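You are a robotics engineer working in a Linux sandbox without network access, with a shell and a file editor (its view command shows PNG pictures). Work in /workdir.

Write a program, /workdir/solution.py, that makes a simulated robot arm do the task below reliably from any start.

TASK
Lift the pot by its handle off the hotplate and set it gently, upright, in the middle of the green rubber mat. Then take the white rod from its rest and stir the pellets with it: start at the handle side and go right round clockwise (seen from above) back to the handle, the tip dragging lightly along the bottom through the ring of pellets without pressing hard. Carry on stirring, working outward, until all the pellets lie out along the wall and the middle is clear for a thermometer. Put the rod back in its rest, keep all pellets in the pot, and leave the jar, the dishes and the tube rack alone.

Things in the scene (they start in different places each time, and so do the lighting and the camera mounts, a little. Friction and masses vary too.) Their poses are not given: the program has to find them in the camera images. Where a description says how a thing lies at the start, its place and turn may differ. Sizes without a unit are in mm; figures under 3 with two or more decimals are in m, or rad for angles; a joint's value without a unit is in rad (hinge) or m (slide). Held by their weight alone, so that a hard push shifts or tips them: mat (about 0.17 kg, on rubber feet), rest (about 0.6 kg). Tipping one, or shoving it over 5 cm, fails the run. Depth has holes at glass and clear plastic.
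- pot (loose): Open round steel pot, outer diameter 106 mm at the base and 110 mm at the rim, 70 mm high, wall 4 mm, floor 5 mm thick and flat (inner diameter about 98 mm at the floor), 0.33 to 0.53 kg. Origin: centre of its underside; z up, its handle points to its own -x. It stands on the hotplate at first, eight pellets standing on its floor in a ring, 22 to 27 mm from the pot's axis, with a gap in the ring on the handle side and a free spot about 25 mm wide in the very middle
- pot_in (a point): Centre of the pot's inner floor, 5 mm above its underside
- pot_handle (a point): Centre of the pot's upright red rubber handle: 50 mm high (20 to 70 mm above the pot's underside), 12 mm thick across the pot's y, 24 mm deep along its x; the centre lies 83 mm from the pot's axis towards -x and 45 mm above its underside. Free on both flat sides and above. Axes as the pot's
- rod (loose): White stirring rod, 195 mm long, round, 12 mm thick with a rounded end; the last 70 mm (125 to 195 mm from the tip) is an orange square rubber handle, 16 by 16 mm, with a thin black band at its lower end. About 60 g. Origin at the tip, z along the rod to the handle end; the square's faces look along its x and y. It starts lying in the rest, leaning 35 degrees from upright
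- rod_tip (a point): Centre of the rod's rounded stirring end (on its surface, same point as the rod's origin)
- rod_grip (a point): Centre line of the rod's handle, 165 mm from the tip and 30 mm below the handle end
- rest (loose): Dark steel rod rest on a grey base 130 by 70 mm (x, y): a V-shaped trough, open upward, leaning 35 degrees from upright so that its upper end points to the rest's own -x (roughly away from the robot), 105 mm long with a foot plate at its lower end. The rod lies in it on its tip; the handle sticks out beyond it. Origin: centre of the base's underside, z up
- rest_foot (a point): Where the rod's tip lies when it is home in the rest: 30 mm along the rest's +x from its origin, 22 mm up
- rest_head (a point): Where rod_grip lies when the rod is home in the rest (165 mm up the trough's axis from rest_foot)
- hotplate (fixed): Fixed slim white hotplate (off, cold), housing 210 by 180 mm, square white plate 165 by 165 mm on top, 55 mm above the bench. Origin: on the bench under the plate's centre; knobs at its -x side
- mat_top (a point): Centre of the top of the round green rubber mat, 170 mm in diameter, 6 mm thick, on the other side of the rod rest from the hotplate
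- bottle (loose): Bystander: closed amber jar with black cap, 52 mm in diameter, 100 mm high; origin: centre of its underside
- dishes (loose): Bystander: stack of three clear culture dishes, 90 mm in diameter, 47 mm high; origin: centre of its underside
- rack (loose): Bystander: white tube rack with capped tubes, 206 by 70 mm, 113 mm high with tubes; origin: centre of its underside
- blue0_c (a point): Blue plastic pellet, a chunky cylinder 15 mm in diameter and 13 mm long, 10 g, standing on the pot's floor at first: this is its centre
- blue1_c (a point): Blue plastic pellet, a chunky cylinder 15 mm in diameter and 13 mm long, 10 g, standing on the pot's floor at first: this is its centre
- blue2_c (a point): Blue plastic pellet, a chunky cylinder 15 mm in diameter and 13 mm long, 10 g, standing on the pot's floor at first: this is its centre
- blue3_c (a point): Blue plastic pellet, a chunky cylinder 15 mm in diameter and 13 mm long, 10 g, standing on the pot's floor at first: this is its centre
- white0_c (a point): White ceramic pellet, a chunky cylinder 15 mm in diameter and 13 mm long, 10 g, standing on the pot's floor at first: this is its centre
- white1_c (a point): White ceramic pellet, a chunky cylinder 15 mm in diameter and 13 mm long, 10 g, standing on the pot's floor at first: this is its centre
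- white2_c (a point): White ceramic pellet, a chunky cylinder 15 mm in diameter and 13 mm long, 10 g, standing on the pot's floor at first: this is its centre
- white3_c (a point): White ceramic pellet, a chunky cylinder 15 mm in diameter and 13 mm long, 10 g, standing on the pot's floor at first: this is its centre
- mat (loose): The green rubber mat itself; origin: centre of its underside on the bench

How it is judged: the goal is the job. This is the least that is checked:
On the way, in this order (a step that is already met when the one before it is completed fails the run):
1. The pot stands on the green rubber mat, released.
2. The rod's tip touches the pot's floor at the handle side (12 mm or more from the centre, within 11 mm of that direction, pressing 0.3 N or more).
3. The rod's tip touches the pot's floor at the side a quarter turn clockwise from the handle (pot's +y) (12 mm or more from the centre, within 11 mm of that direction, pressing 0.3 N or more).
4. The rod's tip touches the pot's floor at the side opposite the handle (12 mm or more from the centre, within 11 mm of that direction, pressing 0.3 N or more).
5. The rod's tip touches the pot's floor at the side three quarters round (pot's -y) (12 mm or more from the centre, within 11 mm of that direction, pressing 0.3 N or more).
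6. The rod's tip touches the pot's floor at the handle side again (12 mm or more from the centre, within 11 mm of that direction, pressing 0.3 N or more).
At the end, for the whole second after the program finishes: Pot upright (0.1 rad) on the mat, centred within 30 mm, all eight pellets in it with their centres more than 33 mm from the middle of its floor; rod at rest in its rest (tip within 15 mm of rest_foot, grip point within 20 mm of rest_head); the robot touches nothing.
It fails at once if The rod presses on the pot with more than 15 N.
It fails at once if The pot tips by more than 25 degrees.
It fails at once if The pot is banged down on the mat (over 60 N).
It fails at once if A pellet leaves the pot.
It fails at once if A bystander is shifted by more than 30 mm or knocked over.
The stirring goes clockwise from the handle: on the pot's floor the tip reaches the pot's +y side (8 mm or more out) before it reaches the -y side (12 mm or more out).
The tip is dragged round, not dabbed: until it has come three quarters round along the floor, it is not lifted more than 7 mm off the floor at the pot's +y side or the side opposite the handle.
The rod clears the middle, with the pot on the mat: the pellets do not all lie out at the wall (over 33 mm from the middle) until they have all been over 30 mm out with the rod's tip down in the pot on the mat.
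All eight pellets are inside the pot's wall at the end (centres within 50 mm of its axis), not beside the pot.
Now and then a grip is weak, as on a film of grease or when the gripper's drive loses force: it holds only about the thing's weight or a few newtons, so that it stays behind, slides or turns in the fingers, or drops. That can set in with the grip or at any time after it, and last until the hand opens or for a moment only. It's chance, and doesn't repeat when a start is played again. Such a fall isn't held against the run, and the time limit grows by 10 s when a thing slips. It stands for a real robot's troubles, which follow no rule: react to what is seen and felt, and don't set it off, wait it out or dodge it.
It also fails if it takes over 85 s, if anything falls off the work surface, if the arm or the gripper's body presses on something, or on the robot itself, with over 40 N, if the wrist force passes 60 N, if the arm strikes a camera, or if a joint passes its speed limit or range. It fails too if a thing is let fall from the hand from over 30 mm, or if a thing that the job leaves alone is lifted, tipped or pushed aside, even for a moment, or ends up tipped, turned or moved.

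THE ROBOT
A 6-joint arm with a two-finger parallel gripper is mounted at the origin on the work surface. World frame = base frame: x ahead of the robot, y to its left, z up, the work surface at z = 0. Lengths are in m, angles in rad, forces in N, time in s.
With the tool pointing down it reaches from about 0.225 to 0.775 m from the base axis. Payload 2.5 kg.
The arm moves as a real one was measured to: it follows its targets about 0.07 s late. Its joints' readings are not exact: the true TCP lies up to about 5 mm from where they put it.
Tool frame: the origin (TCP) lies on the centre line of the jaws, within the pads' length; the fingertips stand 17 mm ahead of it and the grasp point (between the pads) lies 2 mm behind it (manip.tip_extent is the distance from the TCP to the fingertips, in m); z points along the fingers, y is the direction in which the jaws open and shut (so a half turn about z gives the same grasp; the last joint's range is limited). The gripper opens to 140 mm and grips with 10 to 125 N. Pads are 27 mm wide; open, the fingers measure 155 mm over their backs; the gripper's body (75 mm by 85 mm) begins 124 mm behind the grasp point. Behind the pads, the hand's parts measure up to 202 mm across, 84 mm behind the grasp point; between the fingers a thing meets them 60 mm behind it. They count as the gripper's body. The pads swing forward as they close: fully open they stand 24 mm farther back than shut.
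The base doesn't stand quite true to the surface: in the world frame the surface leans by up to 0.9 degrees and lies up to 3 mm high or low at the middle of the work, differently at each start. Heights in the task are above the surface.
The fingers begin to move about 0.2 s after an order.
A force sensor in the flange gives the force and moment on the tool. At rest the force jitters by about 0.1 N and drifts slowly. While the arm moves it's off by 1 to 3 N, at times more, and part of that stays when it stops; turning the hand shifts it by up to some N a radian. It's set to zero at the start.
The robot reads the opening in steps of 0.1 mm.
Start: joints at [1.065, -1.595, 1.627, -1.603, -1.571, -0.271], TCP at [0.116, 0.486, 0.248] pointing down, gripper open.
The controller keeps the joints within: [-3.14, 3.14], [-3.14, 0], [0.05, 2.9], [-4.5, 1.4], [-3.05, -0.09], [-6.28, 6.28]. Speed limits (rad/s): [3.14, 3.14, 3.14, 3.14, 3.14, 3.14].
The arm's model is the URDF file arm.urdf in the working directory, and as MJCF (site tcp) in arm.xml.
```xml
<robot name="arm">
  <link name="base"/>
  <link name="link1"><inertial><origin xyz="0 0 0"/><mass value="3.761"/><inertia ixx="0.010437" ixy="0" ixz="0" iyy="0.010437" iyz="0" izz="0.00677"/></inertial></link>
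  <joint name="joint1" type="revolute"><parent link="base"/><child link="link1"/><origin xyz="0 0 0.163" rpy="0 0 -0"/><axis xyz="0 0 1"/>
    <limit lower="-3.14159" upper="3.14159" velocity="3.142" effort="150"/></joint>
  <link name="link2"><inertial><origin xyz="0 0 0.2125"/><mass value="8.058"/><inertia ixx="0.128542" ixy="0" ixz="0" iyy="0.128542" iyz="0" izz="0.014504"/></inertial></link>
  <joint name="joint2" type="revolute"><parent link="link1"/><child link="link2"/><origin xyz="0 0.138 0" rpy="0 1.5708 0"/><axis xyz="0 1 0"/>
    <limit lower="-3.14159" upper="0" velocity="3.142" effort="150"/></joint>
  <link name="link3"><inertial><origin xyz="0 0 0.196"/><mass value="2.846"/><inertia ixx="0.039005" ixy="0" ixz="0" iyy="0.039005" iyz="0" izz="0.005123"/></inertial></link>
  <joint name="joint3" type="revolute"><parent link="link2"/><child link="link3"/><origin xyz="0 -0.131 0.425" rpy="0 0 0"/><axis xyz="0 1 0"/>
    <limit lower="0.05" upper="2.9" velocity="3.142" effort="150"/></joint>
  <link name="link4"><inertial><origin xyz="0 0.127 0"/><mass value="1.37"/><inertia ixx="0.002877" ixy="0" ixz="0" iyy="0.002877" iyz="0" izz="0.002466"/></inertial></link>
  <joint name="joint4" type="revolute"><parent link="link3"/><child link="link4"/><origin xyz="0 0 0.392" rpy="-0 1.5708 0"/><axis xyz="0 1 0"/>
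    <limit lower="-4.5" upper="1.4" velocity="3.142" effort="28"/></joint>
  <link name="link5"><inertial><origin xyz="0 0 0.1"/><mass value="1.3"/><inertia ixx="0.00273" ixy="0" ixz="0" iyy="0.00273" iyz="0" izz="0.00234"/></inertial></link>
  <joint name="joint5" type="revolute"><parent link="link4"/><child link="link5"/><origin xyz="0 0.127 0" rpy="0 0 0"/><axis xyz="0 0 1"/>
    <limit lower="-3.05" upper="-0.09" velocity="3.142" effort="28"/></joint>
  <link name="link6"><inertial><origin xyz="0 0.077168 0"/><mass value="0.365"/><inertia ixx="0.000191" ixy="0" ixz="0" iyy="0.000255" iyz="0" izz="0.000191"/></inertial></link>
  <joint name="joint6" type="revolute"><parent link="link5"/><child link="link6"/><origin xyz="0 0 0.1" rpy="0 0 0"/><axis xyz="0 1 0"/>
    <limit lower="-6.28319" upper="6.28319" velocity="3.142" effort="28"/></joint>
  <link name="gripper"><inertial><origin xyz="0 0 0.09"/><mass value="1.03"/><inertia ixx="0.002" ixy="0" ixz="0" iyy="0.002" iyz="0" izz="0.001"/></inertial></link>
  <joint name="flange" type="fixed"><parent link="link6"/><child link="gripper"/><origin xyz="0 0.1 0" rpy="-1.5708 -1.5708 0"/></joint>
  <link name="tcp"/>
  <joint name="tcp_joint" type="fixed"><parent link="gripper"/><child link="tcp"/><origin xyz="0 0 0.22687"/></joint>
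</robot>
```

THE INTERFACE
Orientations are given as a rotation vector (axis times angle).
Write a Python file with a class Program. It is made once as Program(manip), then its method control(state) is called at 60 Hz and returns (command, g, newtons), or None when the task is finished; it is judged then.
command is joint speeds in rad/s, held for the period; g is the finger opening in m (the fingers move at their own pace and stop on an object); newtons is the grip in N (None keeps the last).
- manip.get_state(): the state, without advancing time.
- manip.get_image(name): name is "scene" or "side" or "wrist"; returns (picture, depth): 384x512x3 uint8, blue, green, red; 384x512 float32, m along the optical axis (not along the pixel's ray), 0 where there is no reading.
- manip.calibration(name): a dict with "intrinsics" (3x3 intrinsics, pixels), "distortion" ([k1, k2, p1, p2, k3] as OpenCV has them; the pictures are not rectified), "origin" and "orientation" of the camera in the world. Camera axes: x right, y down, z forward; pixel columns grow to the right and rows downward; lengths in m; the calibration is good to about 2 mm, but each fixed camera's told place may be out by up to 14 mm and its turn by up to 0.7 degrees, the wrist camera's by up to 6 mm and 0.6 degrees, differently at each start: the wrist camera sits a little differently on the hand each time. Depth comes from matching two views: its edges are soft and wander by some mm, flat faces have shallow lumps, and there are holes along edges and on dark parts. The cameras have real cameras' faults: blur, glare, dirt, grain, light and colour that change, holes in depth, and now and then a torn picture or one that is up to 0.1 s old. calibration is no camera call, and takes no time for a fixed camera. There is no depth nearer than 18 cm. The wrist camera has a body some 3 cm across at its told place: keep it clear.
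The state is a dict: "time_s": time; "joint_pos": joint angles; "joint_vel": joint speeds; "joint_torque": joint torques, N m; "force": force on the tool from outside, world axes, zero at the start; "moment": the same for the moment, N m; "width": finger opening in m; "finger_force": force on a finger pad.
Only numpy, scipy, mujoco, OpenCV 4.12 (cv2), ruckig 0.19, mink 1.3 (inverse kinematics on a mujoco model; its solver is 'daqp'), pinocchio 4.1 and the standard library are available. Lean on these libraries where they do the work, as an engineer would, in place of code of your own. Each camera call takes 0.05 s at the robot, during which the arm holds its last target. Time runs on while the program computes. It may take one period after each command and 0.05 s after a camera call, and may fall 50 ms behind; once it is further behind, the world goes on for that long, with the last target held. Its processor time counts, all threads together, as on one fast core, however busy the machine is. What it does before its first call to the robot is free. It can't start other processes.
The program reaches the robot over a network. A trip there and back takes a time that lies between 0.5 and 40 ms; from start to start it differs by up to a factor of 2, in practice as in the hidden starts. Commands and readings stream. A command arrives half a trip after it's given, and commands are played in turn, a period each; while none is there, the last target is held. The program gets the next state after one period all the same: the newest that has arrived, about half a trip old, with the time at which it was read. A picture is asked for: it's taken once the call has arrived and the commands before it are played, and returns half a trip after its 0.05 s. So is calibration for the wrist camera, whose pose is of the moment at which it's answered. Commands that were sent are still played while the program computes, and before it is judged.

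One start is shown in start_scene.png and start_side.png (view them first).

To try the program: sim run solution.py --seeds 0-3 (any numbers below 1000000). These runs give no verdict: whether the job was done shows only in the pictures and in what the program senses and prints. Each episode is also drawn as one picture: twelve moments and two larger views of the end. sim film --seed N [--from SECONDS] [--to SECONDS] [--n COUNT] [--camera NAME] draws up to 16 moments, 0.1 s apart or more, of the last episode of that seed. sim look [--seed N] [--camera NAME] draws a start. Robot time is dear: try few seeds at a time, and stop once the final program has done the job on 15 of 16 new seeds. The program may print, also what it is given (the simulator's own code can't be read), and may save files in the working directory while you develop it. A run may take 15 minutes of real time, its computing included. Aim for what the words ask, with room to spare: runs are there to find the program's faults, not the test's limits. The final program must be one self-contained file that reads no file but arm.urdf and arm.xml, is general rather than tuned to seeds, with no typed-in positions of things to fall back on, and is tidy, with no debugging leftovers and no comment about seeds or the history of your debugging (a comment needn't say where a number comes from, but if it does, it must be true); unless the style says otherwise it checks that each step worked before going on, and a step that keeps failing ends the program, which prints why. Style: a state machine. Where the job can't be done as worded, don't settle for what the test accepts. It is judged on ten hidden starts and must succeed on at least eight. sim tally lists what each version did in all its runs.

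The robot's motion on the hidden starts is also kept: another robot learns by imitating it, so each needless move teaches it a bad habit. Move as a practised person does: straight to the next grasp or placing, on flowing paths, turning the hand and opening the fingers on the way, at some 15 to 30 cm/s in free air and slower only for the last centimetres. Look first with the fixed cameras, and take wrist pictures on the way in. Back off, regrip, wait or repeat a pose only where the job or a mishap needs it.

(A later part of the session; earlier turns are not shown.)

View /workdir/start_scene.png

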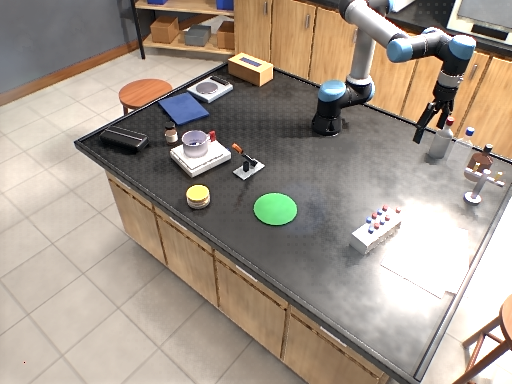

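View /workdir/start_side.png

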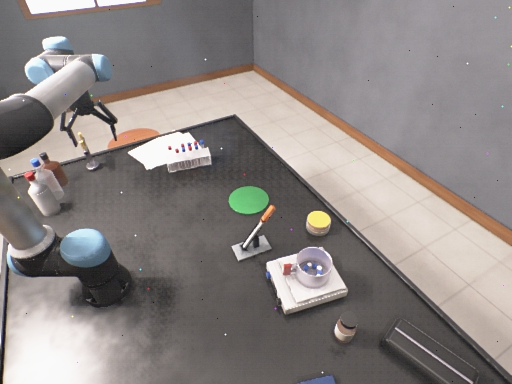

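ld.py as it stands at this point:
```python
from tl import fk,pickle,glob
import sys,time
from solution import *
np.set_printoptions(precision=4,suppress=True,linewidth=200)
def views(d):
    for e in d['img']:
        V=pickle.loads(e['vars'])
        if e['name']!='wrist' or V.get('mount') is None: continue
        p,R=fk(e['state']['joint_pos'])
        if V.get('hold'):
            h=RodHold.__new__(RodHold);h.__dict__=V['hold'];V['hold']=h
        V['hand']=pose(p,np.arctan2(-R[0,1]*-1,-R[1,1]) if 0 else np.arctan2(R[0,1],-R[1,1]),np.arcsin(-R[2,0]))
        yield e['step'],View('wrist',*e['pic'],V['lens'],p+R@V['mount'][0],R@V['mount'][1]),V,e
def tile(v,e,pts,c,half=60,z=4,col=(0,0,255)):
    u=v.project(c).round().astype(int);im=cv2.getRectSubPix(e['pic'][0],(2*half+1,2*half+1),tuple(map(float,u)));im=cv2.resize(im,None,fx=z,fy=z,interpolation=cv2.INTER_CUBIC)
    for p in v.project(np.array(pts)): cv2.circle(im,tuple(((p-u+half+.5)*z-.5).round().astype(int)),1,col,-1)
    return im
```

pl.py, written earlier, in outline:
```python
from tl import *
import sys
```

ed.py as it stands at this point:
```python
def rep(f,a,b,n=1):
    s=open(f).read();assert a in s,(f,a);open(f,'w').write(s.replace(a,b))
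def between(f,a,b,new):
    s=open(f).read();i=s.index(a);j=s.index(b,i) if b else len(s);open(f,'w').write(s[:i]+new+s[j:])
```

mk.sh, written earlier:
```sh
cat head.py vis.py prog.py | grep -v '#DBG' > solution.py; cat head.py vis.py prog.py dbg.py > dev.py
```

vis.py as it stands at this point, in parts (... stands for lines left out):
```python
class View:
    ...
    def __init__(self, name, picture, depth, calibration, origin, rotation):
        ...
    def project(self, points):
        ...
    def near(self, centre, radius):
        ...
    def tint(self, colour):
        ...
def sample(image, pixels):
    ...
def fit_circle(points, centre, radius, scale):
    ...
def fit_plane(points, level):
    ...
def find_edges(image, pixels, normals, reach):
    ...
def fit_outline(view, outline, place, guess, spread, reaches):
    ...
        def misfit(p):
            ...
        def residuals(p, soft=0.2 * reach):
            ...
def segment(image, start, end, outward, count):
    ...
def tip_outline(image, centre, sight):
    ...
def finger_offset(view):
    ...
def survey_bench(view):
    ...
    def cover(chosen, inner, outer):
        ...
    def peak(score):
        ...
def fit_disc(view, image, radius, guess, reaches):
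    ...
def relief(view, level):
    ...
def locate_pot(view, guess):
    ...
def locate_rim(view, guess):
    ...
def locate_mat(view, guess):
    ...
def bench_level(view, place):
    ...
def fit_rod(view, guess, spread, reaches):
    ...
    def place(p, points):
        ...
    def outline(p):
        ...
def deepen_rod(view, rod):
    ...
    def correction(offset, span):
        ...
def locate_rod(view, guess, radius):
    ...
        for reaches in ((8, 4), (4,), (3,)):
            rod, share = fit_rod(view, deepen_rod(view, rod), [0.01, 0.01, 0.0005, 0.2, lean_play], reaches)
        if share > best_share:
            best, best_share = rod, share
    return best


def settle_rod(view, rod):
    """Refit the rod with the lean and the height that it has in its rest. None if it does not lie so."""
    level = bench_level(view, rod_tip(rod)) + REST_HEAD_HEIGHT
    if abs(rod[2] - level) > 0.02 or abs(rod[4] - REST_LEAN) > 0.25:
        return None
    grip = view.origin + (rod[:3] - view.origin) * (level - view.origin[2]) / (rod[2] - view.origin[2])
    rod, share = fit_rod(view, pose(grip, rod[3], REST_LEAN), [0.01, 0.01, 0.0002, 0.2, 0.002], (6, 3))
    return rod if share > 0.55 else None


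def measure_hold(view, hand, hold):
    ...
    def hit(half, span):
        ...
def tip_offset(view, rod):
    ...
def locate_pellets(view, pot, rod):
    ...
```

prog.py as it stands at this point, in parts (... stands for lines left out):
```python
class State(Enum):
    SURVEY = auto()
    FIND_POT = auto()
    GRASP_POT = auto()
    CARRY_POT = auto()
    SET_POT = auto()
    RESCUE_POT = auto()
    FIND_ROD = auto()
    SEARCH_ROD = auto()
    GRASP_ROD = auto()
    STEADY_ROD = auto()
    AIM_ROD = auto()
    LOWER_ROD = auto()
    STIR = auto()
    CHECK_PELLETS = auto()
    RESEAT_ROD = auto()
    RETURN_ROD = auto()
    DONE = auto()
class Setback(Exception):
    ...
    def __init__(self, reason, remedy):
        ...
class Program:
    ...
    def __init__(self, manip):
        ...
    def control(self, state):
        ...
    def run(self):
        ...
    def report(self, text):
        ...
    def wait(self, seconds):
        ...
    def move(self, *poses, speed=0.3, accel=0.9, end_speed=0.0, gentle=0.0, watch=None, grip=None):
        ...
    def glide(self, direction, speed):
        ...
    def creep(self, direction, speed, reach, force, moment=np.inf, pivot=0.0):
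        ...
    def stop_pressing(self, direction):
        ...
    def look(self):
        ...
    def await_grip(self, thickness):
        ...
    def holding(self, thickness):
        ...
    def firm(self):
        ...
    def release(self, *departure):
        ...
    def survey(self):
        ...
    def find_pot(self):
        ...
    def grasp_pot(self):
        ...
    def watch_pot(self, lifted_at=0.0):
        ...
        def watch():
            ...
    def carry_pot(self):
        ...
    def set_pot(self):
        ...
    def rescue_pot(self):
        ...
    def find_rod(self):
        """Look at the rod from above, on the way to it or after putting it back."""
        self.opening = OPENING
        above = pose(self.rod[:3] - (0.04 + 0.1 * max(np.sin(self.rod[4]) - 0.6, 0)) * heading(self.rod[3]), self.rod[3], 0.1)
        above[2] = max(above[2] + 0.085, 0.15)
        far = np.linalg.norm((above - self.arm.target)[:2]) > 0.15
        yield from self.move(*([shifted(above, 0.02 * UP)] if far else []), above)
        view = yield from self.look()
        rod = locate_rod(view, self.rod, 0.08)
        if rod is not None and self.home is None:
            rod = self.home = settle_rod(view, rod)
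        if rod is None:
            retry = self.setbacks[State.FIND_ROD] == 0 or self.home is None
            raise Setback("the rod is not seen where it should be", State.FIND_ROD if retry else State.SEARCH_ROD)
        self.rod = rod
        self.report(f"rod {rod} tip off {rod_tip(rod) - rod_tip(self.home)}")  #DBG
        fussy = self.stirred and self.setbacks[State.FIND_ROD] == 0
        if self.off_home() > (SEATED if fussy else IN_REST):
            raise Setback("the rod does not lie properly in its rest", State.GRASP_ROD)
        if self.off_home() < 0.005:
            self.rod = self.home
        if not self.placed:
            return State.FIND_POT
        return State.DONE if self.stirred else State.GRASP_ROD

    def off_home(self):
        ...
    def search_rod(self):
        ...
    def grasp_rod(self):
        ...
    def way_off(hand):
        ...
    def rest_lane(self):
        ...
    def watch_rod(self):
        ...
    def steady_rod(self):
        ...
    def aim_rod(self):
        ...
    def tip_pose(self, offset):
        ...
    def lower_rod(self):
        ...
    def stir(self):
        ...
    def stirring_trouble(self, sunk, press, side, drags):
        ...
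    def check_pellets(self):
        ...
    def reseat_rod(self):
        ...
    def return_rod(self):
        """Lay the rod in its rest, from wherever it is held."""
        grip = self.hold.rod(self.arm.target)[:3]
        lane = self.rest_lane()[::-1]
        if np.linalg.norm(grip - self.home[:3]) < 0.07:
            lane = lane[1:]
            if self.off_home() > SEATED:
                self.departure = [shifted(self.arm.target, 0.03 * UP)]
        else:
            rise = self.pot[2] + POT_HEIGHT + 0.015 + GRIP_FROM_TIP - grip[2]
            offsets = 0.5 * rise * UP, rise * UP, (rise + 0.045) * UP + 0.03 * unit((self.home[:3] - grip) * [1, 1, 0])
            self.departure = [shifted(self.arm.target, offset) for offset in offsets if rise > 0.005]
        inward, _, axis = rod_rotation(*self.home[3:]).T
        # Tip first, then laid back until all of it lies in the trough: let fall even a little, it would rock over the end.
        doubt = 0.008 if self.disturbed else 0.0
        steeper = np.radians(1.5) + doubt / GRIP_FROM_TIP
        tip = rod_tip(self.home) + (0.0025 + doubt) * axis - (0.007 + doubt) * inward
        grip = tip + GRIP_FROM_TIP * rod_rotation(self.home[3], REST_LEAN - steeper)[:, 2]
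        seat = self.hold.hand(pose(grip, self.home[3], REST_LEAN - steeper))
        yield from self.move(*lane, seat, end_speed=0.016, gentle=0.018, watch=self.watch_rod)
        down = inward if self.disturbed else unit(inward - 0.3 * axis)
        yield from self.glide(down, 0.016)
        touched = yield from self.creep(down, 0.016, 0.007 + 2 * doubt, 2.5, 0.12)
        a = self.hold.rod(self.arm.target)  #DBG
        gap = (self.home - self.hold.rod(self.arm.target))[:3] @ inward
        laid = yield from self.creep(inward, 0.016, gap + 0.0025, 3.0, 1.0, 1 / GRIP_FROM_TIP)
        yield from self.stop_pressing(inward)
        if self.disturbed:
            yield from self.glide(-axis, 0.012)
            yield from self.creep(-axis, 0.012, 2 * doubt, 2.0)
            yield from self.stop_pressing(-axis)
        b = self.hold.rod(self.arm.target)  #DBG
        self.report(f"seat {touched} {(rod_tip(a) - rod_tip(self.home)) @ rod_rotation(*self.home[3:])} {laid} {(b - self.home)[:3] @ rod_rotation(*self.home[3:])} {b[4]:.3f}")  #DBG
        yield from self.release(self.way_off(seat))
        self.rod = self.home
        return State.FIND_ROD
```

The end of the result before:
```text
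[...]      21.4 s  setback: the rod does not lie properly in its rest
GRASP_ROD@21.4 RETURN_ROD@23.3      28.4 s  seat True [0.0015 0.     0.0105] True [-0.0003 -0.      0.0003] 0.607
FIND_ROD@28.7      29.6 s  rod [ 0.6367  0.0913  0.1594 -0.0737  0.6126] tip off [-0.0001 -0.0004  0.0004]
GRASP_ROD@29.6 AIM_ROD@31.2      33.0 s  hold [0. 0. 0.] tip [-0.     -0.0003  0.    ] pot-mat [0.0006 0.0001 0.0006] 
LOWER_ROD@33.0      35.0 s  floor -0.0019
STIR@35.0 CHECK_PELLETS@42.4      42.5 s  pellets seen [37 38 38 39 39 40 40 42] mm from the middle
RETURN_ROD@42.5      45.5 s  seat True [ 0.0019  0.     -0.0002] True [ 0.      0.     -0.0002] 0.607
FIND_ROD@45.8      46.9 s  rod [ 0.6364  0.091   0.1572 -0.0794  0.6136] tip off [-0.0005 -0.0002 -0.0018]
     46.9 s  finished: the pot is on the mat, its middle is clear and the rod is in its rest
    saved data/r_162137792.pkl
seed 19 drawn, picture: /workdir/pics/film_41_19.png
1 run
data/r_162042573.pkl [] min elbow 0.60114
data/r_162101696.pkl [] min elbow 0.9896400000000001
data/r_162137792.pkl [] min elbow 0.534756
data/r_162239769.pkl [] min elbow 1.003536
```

```bash
cd /workdir; cat > a19.py <<'E'
from ld import *
from pl import plot
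d=pickle.load(open(sys.argv[1],'rb'));VV=list(views(d));home=VV[-1][2]['home'];R=rod_rotation(*home[3:]);out=[]
for a,b in eval(sys.argv[2]):
    L=[l for l in d['log'] if a<l[0]['time_s']<b];t=np.array([l[0]['time_s'] for l in L])
    out.append(plot([('pos in rest frame',[(fk(l[0]['joint_pos'])[0]-home[:3])@R*1e3 for l in L]),('F',np.array([l[0]['force']-L[0][0]['force'] for l in L])@R),('M',np.array([l[0]['moment']-L[0][0]['moment'] for l in L])@R)],t,W=620,H=220))
T=[]
for step,v,V,e in VV:
    if step=='FIND_ROD': T.append(cv2.resize(tile(v,e,[rod_tip(home),home[:3]],home[:3]-.06*R[:,2],55,4),(372,372)))
im=np.hstack(out);T=np.hstack(T[:5]);W=max(im.shape[1],T.shape[1]);pad=lambda x:np.pad(x,((0,0),(0,W-x.shape[1]),(0,0)))
cv2.imwrite('m.png',np.vstack([pad(im),pad(T)]))
E
python a19.py data/r_162239769.pkl "[(28.75,29.9),(33.7,36),(39.8,42.1)]"
```

View /workdir/m.png

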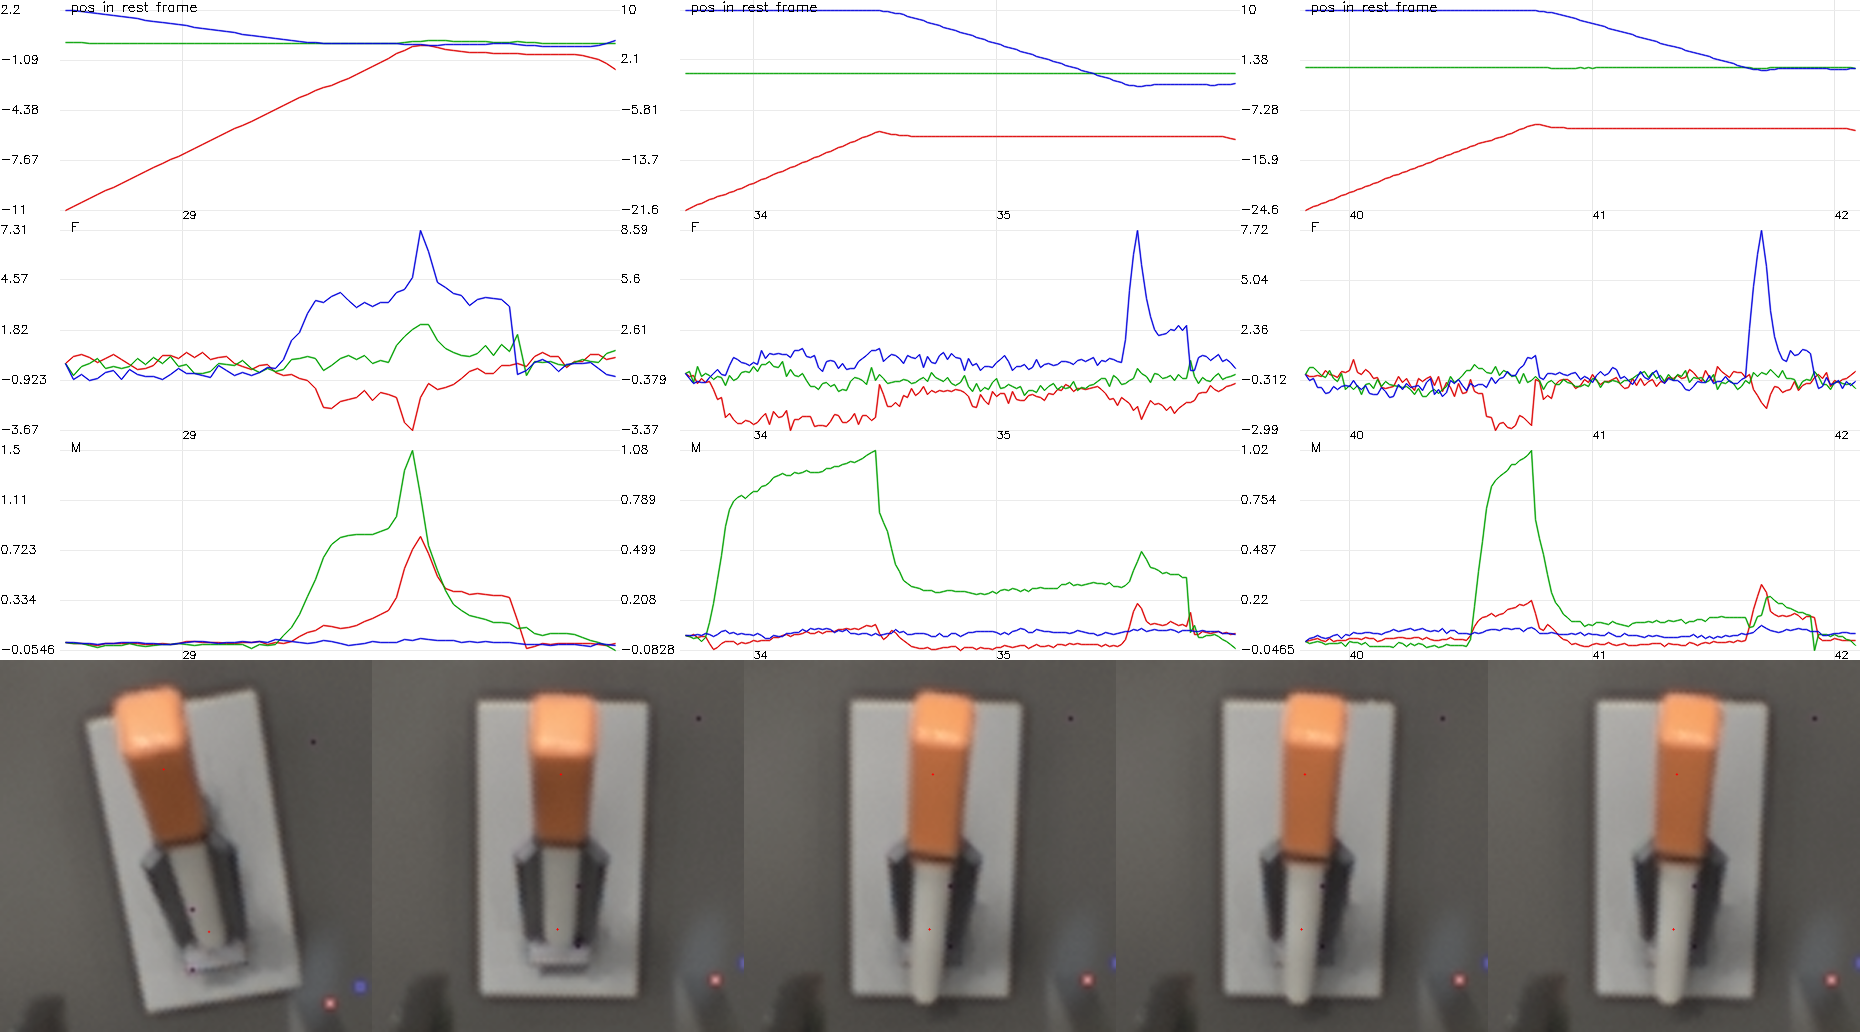

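```bash
cd /workdir; python - <<'E'
from ed import *
rep('vis.py','if abs(rod[2] - level) > 0.02 or abs(rod[4] - REST_LEAN) > 0.25:','if abs(rod[2] - level) > 0.008 * tolerance or abs(rod[4] - REST_LEAN) > 0.09 * tolerance:')
rep('vis.py','def settle_rod(view, rod):','def settle_rod(view, rod, tolerance=1.0):')
rep('prog.py','''            rod = self.home = settle_rod(view, rod)
''','''            rod = self.home = settle_rod(view, rod, tolerance=2.5)
        elif rod is not None and (settled := settle_rod(view, rod)) is not None:
            rod = settled
''')
rep('prog.py','''        gap = (self.home''','''        yield from self.stop_pressing(inward)
        gap = (self.home''')
rep('prog.py','gap + 0.0025, 3.0, 1.0,','gap + 0.0025, 3.5, 1.1,')
rep('prog.py','''glide(-axis, 0.012)''','''glide(-axis, 0.01)''')
rep('prog.py','''creep(-axis, 0.012''','''creep(-axis, 0.01''')
E
sh mk.sh; python pl.py data/r_162101696.pkl 4.3 9; cp m.png m2.png;  python pl.py data/r_162137792.pkl 15.5 18; python -c "
import cv2,numpy as np
a=cv2.imread('m2.png');b=cv2.imread('m.png');cv2.imwrite('m.png',np.vstack([a[:340],a[510:],b[:170],b[510:]]))"; sim film --seed 20 --from 5.2 --to 8.8 --n 12 --camera side
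```

View /workdir/m.png

View /workdir/pics/part_4_20.png

```text
picture: /workdir/pics/part_4_20.png
```

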